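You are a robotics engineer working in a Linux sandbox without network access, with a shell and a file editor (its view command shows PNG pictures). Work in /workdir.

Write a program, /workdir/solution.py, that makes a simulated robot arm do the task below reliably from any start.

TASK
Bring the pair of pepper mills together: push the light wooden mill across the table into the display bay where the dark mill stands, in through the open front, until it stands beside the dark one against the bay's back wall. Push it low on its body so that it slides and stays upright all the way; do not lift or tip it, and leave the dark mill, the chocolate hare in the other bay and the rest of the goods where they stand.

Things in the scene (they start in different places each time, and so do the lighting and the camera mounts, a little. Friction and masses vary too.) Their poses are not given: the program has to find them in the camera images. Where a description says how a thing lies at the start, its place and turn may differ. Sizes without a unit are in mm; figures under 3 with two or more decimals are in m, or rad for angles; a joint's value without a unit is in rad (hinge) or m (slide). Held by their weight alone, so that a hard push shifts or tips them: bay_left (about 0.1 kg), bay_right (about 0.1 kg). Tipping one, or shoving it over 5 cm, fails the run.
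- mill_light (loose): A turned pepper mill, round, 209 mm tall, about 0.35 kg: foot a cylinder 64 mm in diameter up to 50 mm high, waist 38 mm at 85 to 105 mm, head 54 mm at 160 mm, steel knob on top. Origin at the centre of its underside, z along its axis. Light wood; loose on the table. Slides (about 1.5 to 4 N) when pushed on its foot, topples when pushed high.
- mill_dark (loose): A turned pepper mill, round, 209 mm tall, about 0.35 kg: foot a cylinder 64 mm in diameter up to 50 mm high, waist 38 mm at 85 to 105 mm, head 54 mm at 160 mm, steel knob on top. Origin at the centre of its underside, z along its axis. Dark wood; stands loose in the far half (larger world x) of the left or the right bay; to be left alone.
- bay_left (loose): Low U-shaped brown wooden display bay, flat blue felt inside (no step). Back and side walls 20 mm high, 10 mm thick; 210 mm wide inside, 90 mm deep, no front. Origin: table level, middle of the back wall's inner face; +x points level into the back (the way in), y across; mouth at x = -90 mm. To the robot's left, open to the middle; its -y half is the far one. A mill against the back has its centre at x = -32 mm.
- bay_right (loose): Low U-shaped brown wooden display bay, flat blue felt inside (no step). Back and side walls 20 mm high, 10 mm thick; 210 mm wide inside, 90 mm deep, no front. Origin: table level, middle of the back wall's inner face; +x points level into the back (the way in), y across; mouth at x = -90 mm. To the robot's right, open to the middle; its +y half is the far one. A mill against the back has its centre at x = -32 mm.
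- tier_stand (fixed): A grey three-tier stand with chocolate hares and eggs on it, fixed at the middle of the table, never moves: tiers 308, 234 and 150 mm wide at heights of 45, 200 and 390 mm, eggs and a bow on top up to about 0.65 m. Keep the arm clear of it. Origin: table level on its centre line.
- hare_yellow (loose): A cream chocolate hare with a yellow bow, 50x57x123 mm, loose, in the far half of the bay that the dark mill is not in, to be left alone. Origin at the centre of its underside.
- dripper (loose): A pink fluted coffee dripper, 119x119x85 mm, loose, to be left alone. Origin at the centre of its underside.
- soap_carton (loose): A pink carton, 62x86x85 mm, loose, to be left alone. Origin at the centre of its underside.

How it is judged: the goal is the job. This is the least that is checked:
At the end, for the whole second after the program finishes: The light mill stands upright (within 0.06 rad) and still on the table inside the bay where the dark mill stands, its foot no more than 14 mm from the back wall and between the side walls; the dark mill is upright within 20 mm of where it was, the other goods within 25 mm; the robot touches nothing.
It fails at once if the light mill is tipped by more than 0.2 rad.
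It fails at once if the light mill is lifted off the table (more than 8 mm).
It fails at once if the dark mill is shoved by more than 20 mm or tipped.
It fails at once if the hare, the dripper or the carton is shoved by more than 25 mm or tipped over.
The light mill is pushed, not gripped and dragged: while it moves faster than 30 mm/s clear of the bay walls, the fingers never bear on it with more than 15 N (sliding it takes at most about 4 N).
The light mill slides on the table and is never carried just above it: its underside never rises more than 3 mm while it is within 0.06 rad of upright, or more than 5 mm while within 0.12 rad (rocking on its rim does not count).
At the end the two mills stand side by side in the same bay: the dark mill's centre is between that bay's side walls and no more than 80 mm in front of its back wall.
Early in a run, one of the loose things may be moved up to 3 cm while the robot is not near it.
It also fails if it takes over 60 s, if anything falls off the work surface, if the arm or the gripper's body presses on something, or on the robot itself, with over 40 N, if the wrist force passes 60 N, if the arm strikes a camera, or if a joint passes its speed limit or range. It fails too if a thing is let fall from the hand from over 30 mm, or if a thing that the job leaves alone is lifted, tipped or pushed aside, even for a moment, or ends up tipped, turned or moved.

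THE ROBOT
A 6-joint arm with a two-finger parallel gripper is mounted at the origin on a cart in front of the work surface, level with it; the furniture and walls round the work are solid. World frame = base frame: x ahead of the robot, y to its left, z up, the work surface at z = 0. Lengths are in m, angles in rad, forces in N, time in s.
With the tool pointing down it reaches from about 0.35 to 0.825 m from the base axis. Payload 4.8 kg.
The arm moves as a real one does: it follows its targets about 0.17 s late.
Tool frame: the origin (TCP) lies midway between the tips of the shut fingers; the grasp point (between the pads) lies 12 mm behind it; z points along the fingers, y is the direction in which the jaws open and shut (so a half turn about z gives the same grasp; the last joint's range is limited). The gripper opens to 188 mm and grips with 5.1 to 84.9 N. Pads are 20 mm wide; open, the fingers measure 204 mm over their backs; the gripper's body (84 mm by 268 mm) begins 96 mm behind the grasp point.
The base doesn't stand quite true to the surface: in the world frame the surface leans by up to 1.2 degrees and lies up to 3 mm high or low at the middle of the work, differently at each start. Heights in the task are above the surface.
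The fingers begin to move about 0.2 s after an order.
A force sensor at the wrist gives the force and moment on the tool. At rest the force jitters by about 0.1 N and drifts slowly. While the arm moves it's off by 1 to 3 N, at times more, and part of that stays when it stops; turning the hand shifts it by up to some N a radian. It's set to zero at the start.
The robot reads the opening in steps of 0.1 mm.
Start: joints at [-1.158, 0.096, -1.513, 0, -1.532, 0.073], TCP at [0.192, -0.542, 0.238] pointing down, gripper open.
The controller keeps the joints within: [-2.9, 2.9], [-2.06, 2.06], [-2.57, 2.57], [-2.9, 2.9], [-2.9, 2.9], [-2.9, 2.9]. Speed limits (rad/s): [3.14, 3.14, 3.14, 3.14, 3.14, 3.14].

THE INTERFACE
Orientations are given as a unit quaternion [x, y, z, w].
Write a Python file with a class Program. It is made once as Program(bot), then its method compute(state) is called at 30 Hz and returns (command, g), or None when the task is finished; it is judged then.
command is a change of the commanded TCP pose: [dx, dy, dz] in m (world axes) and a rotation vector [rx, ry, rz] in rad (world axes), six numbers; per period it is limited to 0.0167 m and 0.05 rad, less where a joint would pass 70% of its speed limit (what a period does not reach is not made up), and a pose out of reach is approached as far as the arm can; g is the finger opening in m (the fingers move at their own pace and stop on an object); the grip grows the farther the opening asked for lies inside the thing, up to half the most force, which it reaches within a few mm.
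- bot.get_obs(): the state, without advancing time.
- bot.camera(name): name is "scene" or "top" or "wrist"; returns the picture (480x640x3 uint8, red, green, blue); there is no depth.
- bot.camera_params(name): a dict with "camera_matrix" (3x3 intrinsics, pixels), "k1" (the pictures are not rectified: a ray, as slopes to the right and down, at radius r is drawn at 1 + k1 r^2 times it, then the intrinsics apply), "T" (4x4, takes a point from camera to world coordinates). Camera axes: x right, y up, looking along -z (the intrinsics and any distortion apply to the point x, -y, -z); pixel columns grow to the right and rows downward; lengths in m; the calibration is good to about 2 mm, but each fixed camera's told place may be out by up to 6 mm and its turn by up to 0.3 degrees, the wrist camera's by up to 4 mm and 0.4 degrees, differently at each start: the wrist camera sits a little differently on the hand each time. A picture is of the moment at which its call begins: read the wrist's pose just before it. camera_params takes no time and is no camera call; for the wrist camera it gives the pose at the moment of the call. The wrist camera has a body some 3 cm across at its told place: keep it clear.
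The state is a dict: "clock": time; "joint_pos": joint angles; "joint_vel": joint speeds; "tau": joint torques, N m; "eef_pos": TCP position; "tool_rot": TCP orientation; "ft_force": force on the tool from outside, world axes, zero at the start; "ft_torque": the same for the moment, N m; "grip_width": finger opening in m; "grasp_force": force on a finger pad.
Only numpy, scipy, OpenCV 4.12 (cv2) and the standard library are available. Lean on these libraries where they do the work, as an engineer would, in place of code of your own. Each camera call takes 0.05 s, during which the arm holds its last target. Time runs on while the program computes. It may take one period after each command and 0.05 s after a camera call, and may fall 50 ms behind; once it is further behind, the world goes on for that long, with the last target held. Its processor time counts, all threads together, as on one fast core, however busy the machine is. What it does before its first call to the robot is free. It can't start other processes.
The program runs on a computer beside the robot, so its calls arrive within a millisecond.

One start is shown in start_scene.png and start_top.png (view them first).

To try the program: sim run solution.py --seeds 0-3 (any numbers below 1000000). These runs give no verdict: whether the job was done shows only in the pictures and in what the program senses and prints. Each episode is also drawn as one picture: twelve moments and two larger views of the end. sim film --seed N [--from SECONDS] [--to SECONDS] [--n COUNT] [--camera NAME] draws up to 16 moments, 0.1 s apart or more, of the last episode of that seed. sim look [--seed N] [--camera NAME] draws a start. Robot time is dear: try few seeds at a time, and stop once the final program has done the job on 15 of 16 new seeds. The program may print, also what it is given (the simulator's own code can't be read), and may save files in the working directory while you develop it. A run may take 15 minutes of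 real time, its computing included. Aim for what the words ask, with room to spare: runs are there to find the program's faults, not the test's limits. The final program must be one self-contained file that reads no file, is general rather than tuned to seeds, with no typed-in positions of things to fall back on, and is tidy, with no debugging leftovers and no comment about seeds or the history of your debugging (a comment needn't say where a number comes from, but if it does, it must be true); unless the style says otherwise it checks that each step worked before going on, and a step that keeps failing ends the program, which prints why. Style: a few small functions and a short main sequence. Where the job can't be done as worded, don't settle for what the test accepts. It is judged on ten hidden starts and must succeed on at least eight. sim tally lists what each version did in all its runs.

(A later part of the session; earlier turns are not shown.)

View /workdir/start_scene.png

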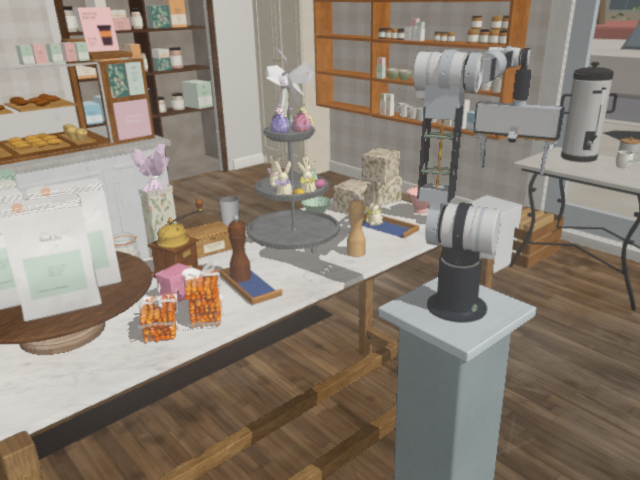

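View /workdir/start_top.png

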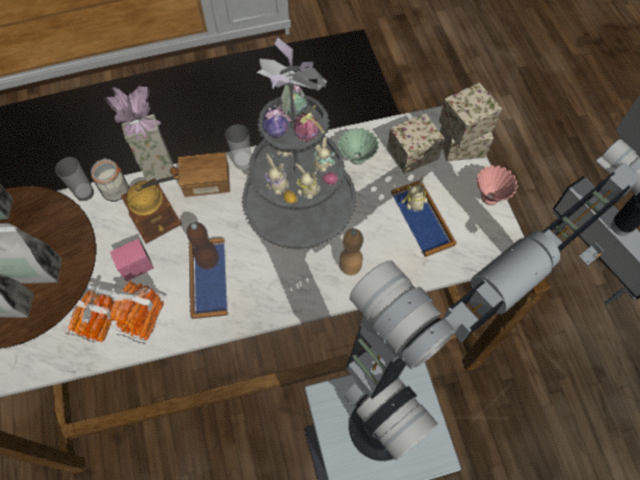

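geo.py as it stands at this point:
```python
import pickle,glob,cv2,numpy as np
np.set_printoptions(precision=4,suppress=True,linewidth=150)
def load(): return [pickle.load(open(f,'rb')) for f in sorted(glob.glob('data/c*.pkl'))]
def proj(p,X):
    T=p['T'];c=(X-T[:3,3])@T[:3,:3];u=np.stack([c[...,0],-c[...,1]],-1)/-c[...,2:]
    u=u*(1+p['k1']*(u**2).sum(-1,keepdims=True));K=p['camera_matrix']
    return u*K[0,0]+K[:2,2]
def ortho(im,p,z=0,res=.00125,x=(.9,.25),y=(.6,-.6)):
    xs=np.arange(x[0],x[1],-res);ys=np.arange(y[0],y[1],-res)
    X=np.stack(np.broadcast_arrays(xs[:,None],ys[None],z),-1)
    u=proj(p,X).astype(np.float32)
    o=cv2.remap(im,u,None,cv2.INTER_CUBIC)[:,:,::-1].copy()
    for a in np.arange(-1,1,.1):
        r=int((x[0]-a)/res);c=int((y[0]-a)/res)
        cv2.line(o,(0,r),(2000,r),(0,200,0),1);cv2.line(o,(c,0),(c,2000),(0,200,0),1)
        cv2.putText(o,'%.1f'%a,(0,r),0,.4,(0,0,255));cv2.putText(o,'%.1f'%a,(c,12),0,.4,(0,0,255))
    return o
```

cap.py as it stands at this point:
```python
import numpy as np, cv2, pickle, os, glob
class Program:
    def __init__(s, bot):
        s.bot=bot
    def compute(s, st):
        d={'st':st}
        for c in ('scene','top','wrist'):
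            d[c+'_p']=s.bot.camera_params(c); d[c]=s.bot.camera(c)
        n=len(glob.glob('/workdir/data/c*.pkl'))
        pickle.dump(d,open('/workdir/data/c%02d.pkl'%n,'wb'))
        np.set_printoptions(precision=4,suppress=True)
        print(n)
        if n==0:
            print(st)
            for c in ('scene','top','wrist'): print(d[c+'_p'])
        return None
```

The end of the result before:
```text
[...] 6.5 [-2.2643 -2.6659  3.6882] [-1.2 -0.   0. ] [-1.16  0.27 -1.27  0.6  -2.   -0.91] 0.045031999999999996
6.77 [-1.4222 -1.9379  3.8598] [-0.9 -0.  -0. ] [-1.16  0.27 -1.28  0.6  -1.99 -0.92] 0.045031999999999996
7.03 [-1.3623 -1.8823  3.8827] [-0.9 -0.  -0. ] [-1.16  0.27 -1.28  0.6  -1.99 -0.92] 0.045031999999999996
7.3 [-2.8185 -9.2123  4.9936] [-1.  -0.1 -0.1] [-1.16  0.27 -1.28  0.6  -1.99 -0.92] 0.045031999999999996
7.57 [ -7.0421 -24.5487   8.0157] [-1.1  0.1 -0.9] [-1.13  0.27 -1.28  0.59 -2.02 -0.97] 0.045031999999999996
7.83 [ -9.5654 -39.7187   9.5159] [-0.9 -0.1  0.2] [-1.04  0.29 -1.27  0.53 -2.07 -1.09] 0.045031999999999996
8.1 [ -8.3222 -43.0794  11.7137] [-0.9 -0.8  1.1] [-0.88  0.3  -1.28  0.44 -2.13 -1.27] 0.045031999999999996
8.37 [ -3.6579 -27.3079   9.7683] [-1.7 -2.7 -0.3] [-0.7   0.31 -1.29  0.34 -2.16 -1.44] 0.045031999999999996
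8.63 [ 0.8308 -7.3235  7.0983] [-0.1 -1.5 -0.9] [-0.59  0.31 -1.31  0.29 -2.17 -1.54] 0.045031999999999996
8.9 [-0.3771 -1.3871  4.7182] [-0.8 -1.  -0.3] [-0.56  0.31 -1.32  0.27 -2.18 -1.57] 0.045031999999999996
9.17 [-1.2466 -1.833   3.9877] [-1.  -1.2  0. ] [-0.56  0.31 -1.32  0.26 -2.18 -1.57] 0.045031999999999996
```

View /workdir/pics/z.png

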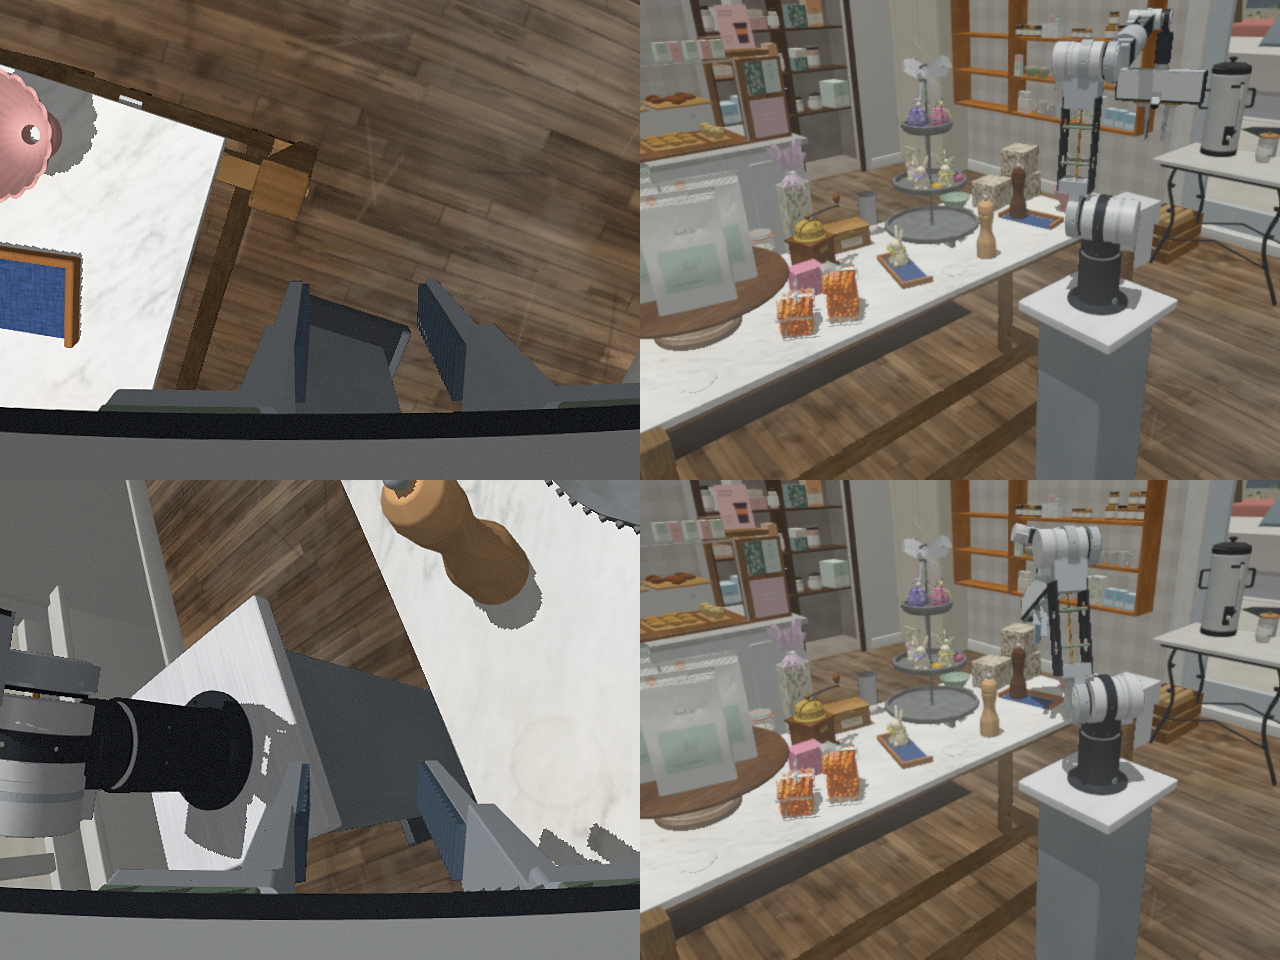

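```bash
cd /workdir; cat > p0.py <<'E'
from geo import *
D=load()
rows=[]
for d in D:
    im=cv2.GaussianBlur(d['top'],(0,0),.7).astype(np.float32)+1
    c=(im[...,0]-im[...,2])/(im[...,0]+im[...,2])
    v=np.zeros_like(d['top']);v[:]=d['top']//3
    v[c>.17]=(255,160,0);v[c<-.17]=(0,80,255)
    v[(c>.12)&(c<=.17)]=(255,255,255);v[(c<-.12)&(c>=-.17)]=(0,255,255)
    rows.append(cv2.resize(v[140:350,160:500,::-1],None,fx=1.9,fy=1.9,interpolation=0))
cv2.imwrite('pics/z.png',np.vstack([np.hstack(rows[i:i+3]) for i in range(0,12,3)]))
d=D[0]
cv2.imwrite('pics/y.png',np.hstack([cv2.resize(d['scene'][40:280,210:370,::-1],None,fx=5,fy=5,interpolation=cv2.INTER_CUBIC),cv2.resize(d['top'][30:270,230:390,::-1],None,fx=5,fy=5,interpolation=cv2.INTER_CUBIC)]))
E
python3 p0.py
```

View /workdir/pics/z.png

View /workdir/pics/y.png

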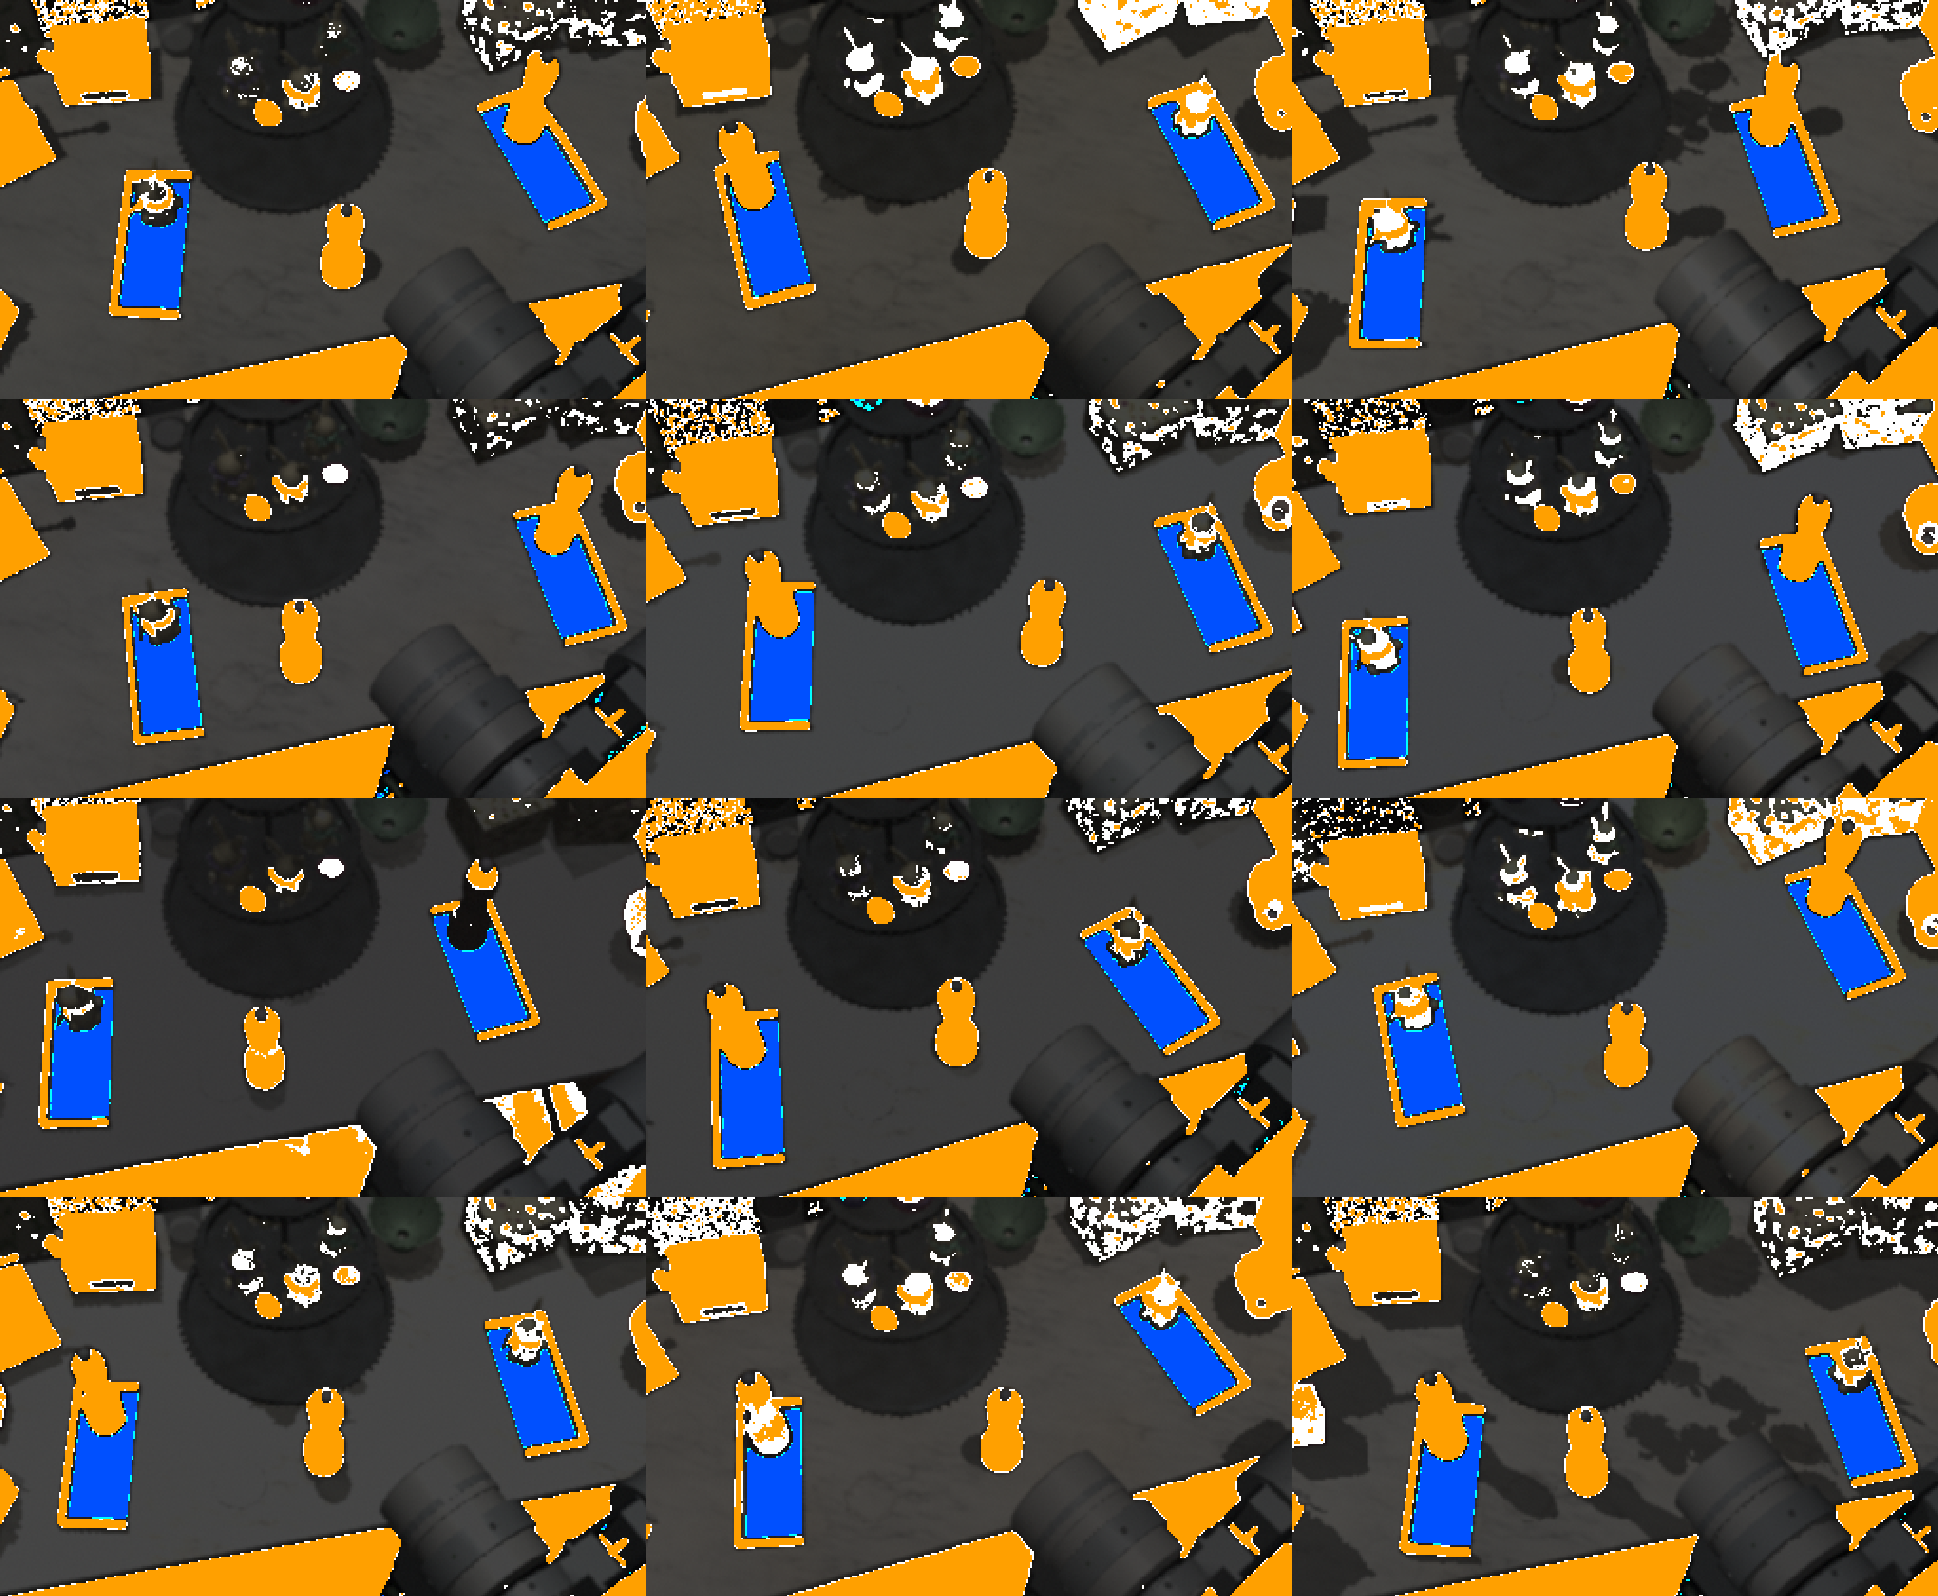

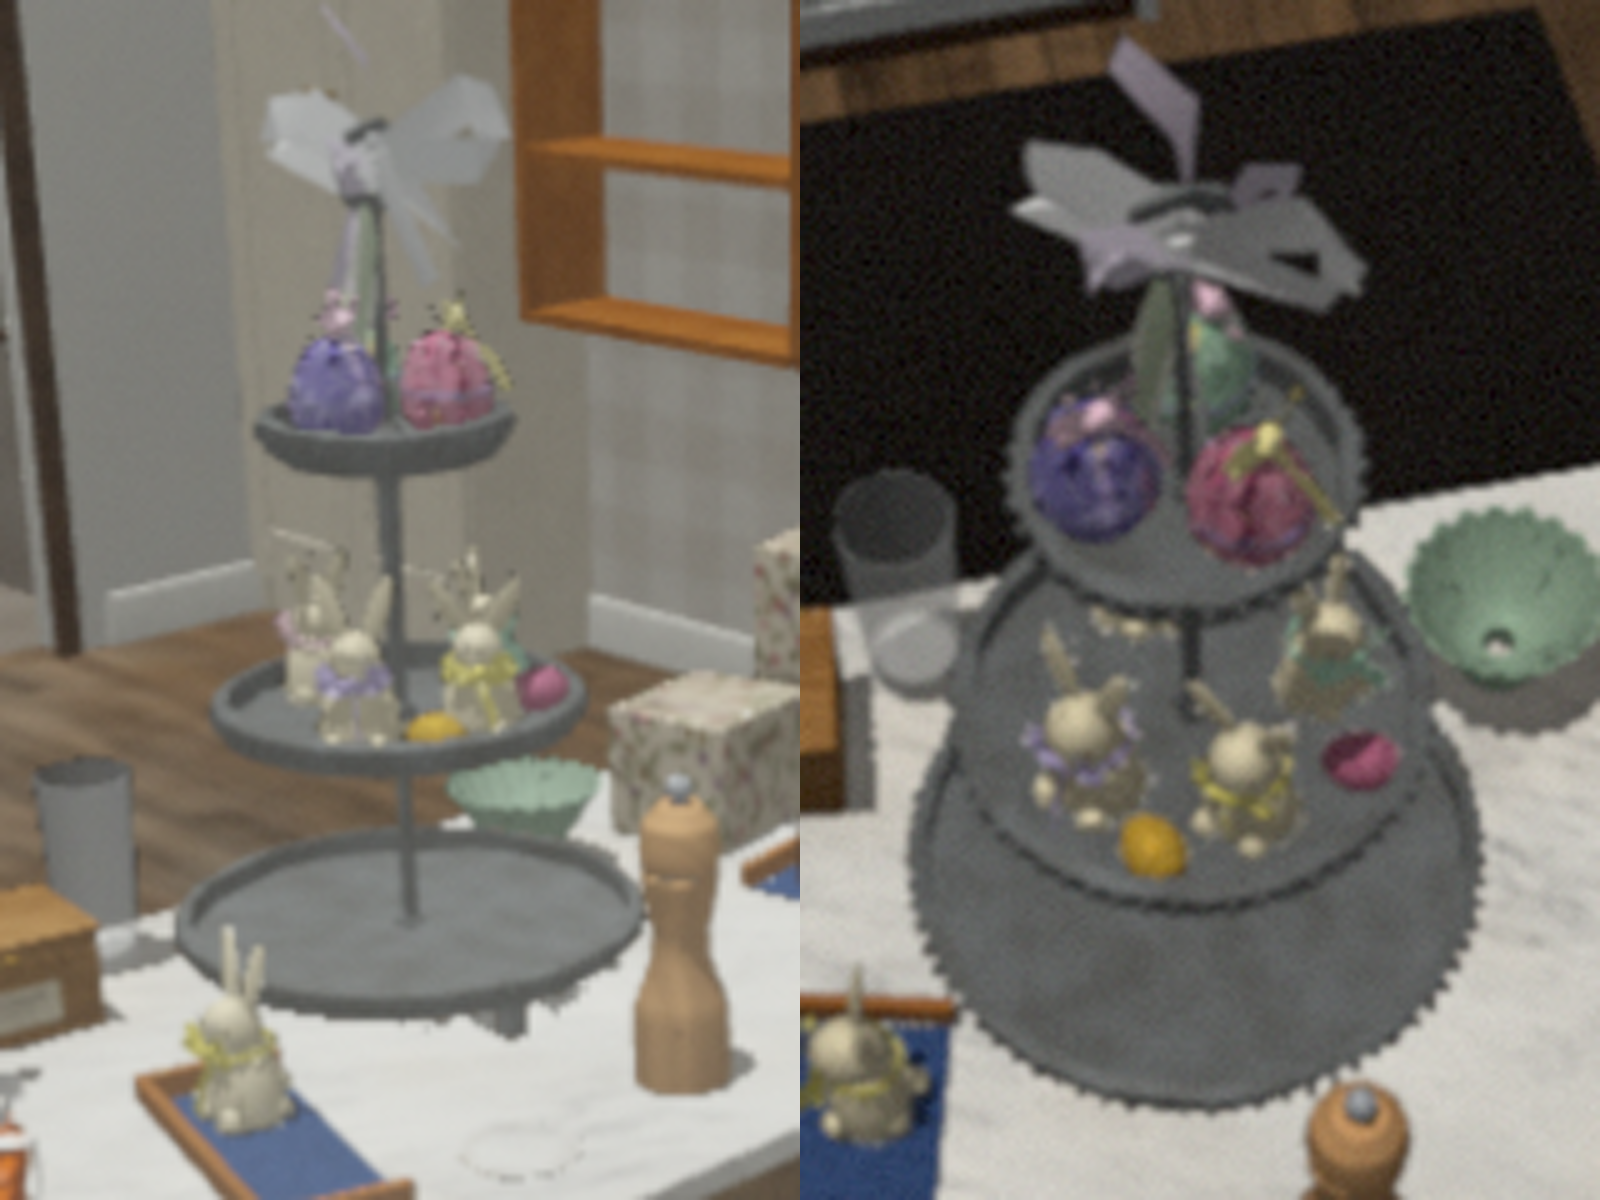

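```bash
cd /workdir; sim run cap.py --seeds 12-29 | grep -c ran; cat > per.py <<'E'
import cv2
import numpy as np
from scipy.ndimage import map_coordinates
from scipy.optimize import minimize

FOOT_R, FOOT_H, HEAD_H = 0.032, 0.050, 0.160
BAY_HALF, BAY_DEPTH = 0.105, 0.090
STAND_R, STAND_H = 0.154, 0.045

def heading(a): return np.array([np.cos(a), np.sin(a), 0.0])

class View:
    def __init__(self, bot, name):
        p = bot.camera_params(name)
        self.K, self.k1, self.T = np.array(p["camera_matrix"]), p["k1"], np.array(p["T"])
        self.rgb = cv2.GaussianBlur(bot.camera(name).astype(np.float32), (0, 0), 0.8)
        red, blue = self.rgb[..., 0], self.rgb[..., 2]
        self.warm = (red - blue) / (red + blue + 10)
        self.dark = -np.log(self.rgb[...,1] + 10) / 3
    def px(self, points):
        c = (points - self.T[:3, 3]) @ self.T[:3, :3]
        ray = c[..., :2] * [1, -1] / np.maximum(-c[..., 2:], 1e-3)
        r2 = np.minimum((ray ** 2).sum(-1, keepdims=True), 1)
        return ray * (1 + self.k1 * r2) * np.diag(self.K)[:2] + self.K[:2, 2]
    def at(self, image, points):
        u = self.px(points)
        return map_coordinates(image, [u[..., 1], u[..., 0]], order=1, cval=np.nan)

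def arc(view, pose, radius, n):
    to = view.T[:3, 3] - pose[:3]
    a = np.arctan2(to[1], to[0]) + np.linspace(-np.pi / 2, np.pi / 2, n)
    return np.c_[np.cos(a), np.sin(a), 0*a]

def mill_edge(view, pose):
    out = arc(view, pose, FOOT_R, 24)
    out = np.r_[out, np.repeat(out[[0, -1]], 8, 0)]
    z = np.r_[np.zeros(24), np.tile(np.linspace(0.006, FOOT_H, 8), 2)]
    return pose[:3] + FOOT_R * out + z[:, None] * [0, 0, 1], out

def felt_edge(view, pose):
    u, v = heading(pose[3]), heading(pose[3] + np.pi / 2)
    across = np.linspace(-0.1, 0.1, 30)[:, None] * v
    along = np.linspace(-0.085, -0.005, 14)[:, None] * u
    pts = np.r_[across, across - BAY_DEPTH * u, along + BAY_HALF * v, along - BAY_HALF * v]
    return pose[:3] + pts, np.repeat([-u, u, -v, v], [30, 30, 14, 14], 0)

def stand_edge(view, pose):
    out = arc(view, pose, STAND_R, 40)
    return pose[:3] + STAND_R * out + [0, 0, STAND_H], out

def contrast(view, image, pts, out, d):
    step = view.at(image, pts - d * out) - view.at(image, pts + d * out)
    return np.tanh(np.nan_to_num(step) / 0.2).mean(-1)

def locate(view, image, edge, guess, span):
    pts, out = edge(view, guess)
    shifts = np.mgrid[-span[0]:span[0]:0.004, -span[1]:span[1]:0.004, 0:1].reshape(3, -1).T
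    score = contrast(view, image, pts + shifts[:, None], out, 0.004)
    pose = guess + np.r_[shifts[score.argmax()], 0]
    free = np.array([[1, 0, 0, 0], [0, 1, 0, 0], [0, 0, 0, 10]])[:3 if edge is felt_edge else 2]
    px = np.linalg.norm(pose[:3] - view.T[:3, 3]) / view.K[0, 0]
    for d in (0.004, 1.2 * px):
        n = len(free)
        fit = minimize(lambda s: -contrast(view, image, *edge(view, pose + s @ free), d), np.zeros(n), method="Nelder-Mead",
                       options=dict(initial_simplex=d * np.eye(n + 1, n, -1), xatol=1e-4, fatol=1))
        pose = pose + fit.x @ free
    return pose, contrast(view, image, *edge(view, pose), 0.004)

def find_bays(view):
    grid = np.mgrid[0.2:0.9:0.003, -0.7:0.7:0.003, 0:1][..., 0].transpose(1, 2, 0)
    n, label, stats, _ = cv2.connectedComponentsWithStats(np.uint8(view.at(view.warm, grid) < -0.12))
    bays = []
    for i in 1 + np.argsort(-stats[1:, 4])[:2]:
        box = cv2.boxPoints(cv2.minAreaRect(np.float32(grid[label == i][:, :2])))
        bays.append(box)
    bays.sort(key=lambda b: -b[:, 1].mean())
    res=[]
    for box, side in zip(bays, (1, -1)):
        w = min(box[1] - box[0], box[2] - box[1], key=np.linalg.norm)
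        w = w * np.sign(w[1] * side)
        res.append(locate(view, view.warm, felt_edge, np.r_[box.mean(0) + w / 2, 0, np.arctan2(w[1], w[0])], (0.03, 0.012)))
    return res
E
cat > t1.py <<'E'
from geo import *
from per import *
import time
class B:
    def __init__(s,d): s.d=d
    def camera_params(s,n): return s.d[n+'_p']
    def camera(s,n): return s.d[n]
ims=[];out=[]
for k,d in enumerate(load()):
    t=time.time()
    v=View(B(d),'top');(L,sl),(Rr,sr)=find_bays(v)
    mid=(L+Rr)/2
    m,sm=locate(v,v.warm,mill_edge,mid,(.12,.18))
    st,ss=locate(v,v.dark,stand_edge,mid+[.17,0,0,0],(.1,.1))
    dk=[]
    for b,s in((L,1),(Rr,-1)):
        g=b+np.r_[-.04*heading(b[3])-s*.055*heading(b[3]+np.pi/2),0]
        p,sc=locate(v,v.warm,mill_edge,g,(.03,.03))
        col=p[:3]+np.linspace(.02,.15,10)[:,None]*[0,0,1]
        dk.append((p,sc,np.median(v.at(v.rgb[...,1],col))))
    i=np.argmin([x[2] for x in dk]);b=(L,Rr)[i];q=(dk[i][0]-b)[:3]
    print(k,'L',L[[0,1,3]].round(3),'R',Rr[[0,1,3]].round(3),'m',m[:2].round(3),'st',st[:2].round(3),np.round([sl,sr,sm,ss,dk[0][1],dk[1][1]],2),int(dk[0][2]),int(dk[1][2]),np.round([q@heading(b[3]),q@heading(b[3]+np.pi/2)],3),'%.2f'%(time.time()-t))
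    out.append((L,Rr,m,st,i,dk[i][0]))
    im=cv2.resize(d['top'][:,:,::-1],None,fx=2,fy=2)
    for e,p in((felt_edge,L),(felt_edge,Rr),(mill_edge,m),(stand_edge,st),(mill_edge,dk[i][0])):
        for u in v.px(e(v,p)[0]): cv2.circle(im,tuple(np.round(u*2+.5).astype(int)),1,(0,255,0),-1)
    ims.append(im[320:700,340:990])
pickle.dump(out,open('data/lay.pkl','wb'))
cv2.imwrite('pics/z.png',np.vstack([np.hstack(ims[i:i+3]) for i in range(3,18,3)]))
E
python3 t1.py
```

View /workdir/pics/z.png

```text
18
0 L [0.549 0.312 1.302] R [ 0.549 -0.368 -1.384] m [0.433 0.011] st [0.665 0.042] [0.91 0.78 0.79 0.53 0.79 0.88] 127 27 [-0.041  0.054] 0.27
1 L [0.547 0.342 1.582] R [ 0.485 -0.41  -1.474] m [ 0.447 -0.007] st [0.655 0.057] [0.86 0.89 0.76 0.47 0.92 0.59] 16 136 [-0.044 -0.065] 0.25
2 L [0.515 0.392 1.324] R [ 0.519 -0.302 -1.587] m [ 0.47 -0.03] st [0.669 0.051] [0.93 0.82 0.81 0.48 0.75 0.94] 141 30 [-0.045  0.06 ] 0.24
3 L [0.487 0.295 1.477] R [ 0.485 -0.412 -1.55 ] m [0.437 0.057] st [0.658 0.041] [0.9  0.82 0.76 0.52 0.8  0.87] 140 20 [-0.044  0.059] 0.23
4 L [0.543 0.322 1.31 ] R [ 0.48  -0.409 -1.545] m [ 0.444 -0.088] st [0.653 0.045] [0.81 0.89 0.8  0.63 0.86 0.55] 21 159 [-0.042 -0.058] 0.25
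5 L [0.492 0.415 1.382] R [ 0.456 -0.331 -1.589] m [0.433 0.062] st [0.656 0.042] [0.93 0.79 0.79 0.58 0.76 0.86] 122 15 [-0.043  0.064] 0.25
6 L [0.513 0.406 1.411] R [ 0.53  -0.298 -1.497] m [0.425 0.1  ] st [0.664 0.044] [0.89 0.82 0.57 0.53 0.68 0.74] 111 48 [-0.048  0.059] 0.26
7 L [0.499 0.367 1.365] R [ 0.482 -0.323 -1.364] m [0.46  0.021] st [0.663 0.045] [0.88 0.92 0.82 0.54 0.91 0.62] 17 135 [-0.043 -0.06 ] 0.27
8 L [0.541 0.335 1.53 ] R [ 0.557 -0.425 -1.49 ] m [0.427 0.006] st [0.66  0.043] [0.89 0.78 0.85 0.61 0.8  0.91] 148 24 [-0.045  0.056] 0.25
9 L [0.521 0.395 1.353] R [ 0.507 -0.351 -1.557] m [0.449 0.032] st [0.666 0.047] [0.85 0.88 0.78 0.51 0.93 0.6 ] 17 133 [-0.046 -0.059] 0.25
10 L [0.516 0.335 1.338] R [ 0.533 -0.4   -1.347] m [ 0.434 -0.038] st [0.659 0.047] [0.8  0.88 0.64 0.53 0.79 0.6 ] 52 181 [-0.045 -0.054] 0.28
11 L [0.473 0.314 1.305] R [ 0.444 -0.386 -1.559] m [0.425 0.073] st [0.649 0.047] [0.81 0.88 0.79 0.49 0.88 0.57] 24 151 [-0.041 -0.057] 0.22
12 L [0.472 0.32  1.562] R [ 0.549 -0.322 -1.386] m [0.425 0.114] st [0.658 0.056] [0.86 0.87 0.8  0.58 0.96 0.62] 29 171 [-0.044 -0.059] 0.24
13 L [0.527 0.333 1.343] R [ 0.453 -0.365 -1.573] m [ 0.489 -0.074] st [0.66  0.049] [0.87 0.91 0.73 0.58 0.83 0.69] 17 125 [-0.041 -0.057] 0.26
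14 L [0.554 0.393 1.314] R [ 0.544 -0.387 -1.495] m [0.42  0.067] st [0.657 0.049] [0.82 0.82 0.49 0.54 0.74 0.48] 53 158 [-0.045 -0.053] 0.22
15 L [0.552 0.325 1.459] R [ 0.483 -0.35  -1.576] m [ 0.467 -0.03 ] st [0.666 0.046] [0.81 0.83 0.62 0.45 0.72 0.57] 45 144 [-0.042 -0.055] 0.21
16 L [0.523 0.403 1.323] R [ 0.534 -0.307 -1.432] m [0.434 0.07 ] st [0.659 0.051] [0.83 0.88 0.75 0.56 0.92 0.49] 23 149 [-0.044 -0.062] 0.25
17 L [0.527 0.338 1.41 ] R [ 0.503 -0.362 -1.422] m [ 0.443 -0.11 ] st [0.652 0.046] [0.8  0.8  0.52 0.52 0.73 0.5 ] 44 117 [-0.044 -0.06 ] 0.24
18 L [0.546 0.399 1.408] R [ 0.523 -0.416 -1.344] m [ 0.466 -0.067] st [0.658 0.042] [0.88 0.91 0.78 0.59 0.96 0.58] 21 178 [-0.047 -0.057] 0.26
19 L [0.495 0.352 1.321] R [ 0.498 -0.329 -1.436] m [0.436 0.074] st [0.662 0.054] [0.82 0.9  0.61 0.52 0.76 0.62] 52 149 [-0.045 -0.054] 0.25
20 L [0.509 0.337 1.321] R [ 0.503 -0.364 -1.563] m [0.466 0.078] st [0.669 0.052] [0.83 0.85 0.49 0.35 0.63 0.79] 110 24 [-0.041  0.055] 0.26
21 L [0.523 0.321 1.459] R [ 0.532 -0.428 -1.296] m [ 0.449 -0.001] st [0.658 0.04 ] [0.89 0.61 0.77 0.43 0.83 0.55] 130 58 [-0.044  0.053] 0.28
22 L [0.459 0.344 1.494] R [ 0.527 -0.275 -1.349] m [ 0.455 -0.037] st [0.66  0.043] [0.88 0.89 0.79 0.57 0.99 0.64] 19 154 [-0.047 -0.06 ] 0.35
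23 L [0.49  0.397 1.325] R [ 0.49  -0.358 -1.543] m [ 0.434 -0.034] st [0.661 0.04 ] [0.8  0.87 0.8  0.58 0.94 0.76] 20 108 [-0.042 -0.057] 0.29
24 L [0.456 0.4   1.455] R [ 0.461 -0.308 -1.572] m [ 0.545 -0.079] st [0.652 0.054] [0.94 0.82 0.42 0.55 0.78 0.86] 113 16 [-0.038  0.056] 0.26
25 L [0.505 0.295 1.41 ] R [ 0.503 -0.411 -1.36 ] m [0.429 0.007] st [0.655 0.049] [0.77 0.73 0.6  0.51 0.66 0.67] 126 50 [-0.046  0.058] 0.26
26 L [0.446 0.293 1.511] R [ 0.482 -0.382 -1.554] m [ 0.459 -0.028] st [0.652 0.051] [0.83 0.83 0.63 0.53 0.87 0.5 ] 41 127 [-0.044 -0.062] 0.27
27 L [0.549 0.388 1.407] R [ 0.511 -0.326 -1.545] m [ 0.444 -0.016] st [0.664 0.045] [0.87 0.88 0.76 0.48 0.96 0.56] 21 127 [-0.046 -0.056] 0.25
28 L [0.533 0.33  1.388] R [ 0.51  -0.421 -1.488] m [ 0.464 -0.127] st [0.655 0.055] [0.87 0.88 0.76 0.59 0.93 0.52] 20 151 [-0.047 -0.061] 0.23
29 L [0.554 0.342 1.31 ] R [ 0.545 -0.351 -1.33 ] m [0.439 0.079] st [0.66  0.054] [0.84 0.88 0.74 0.47 0.91 0.63] 20 151 [-0.044 -0.056] 0.44
```

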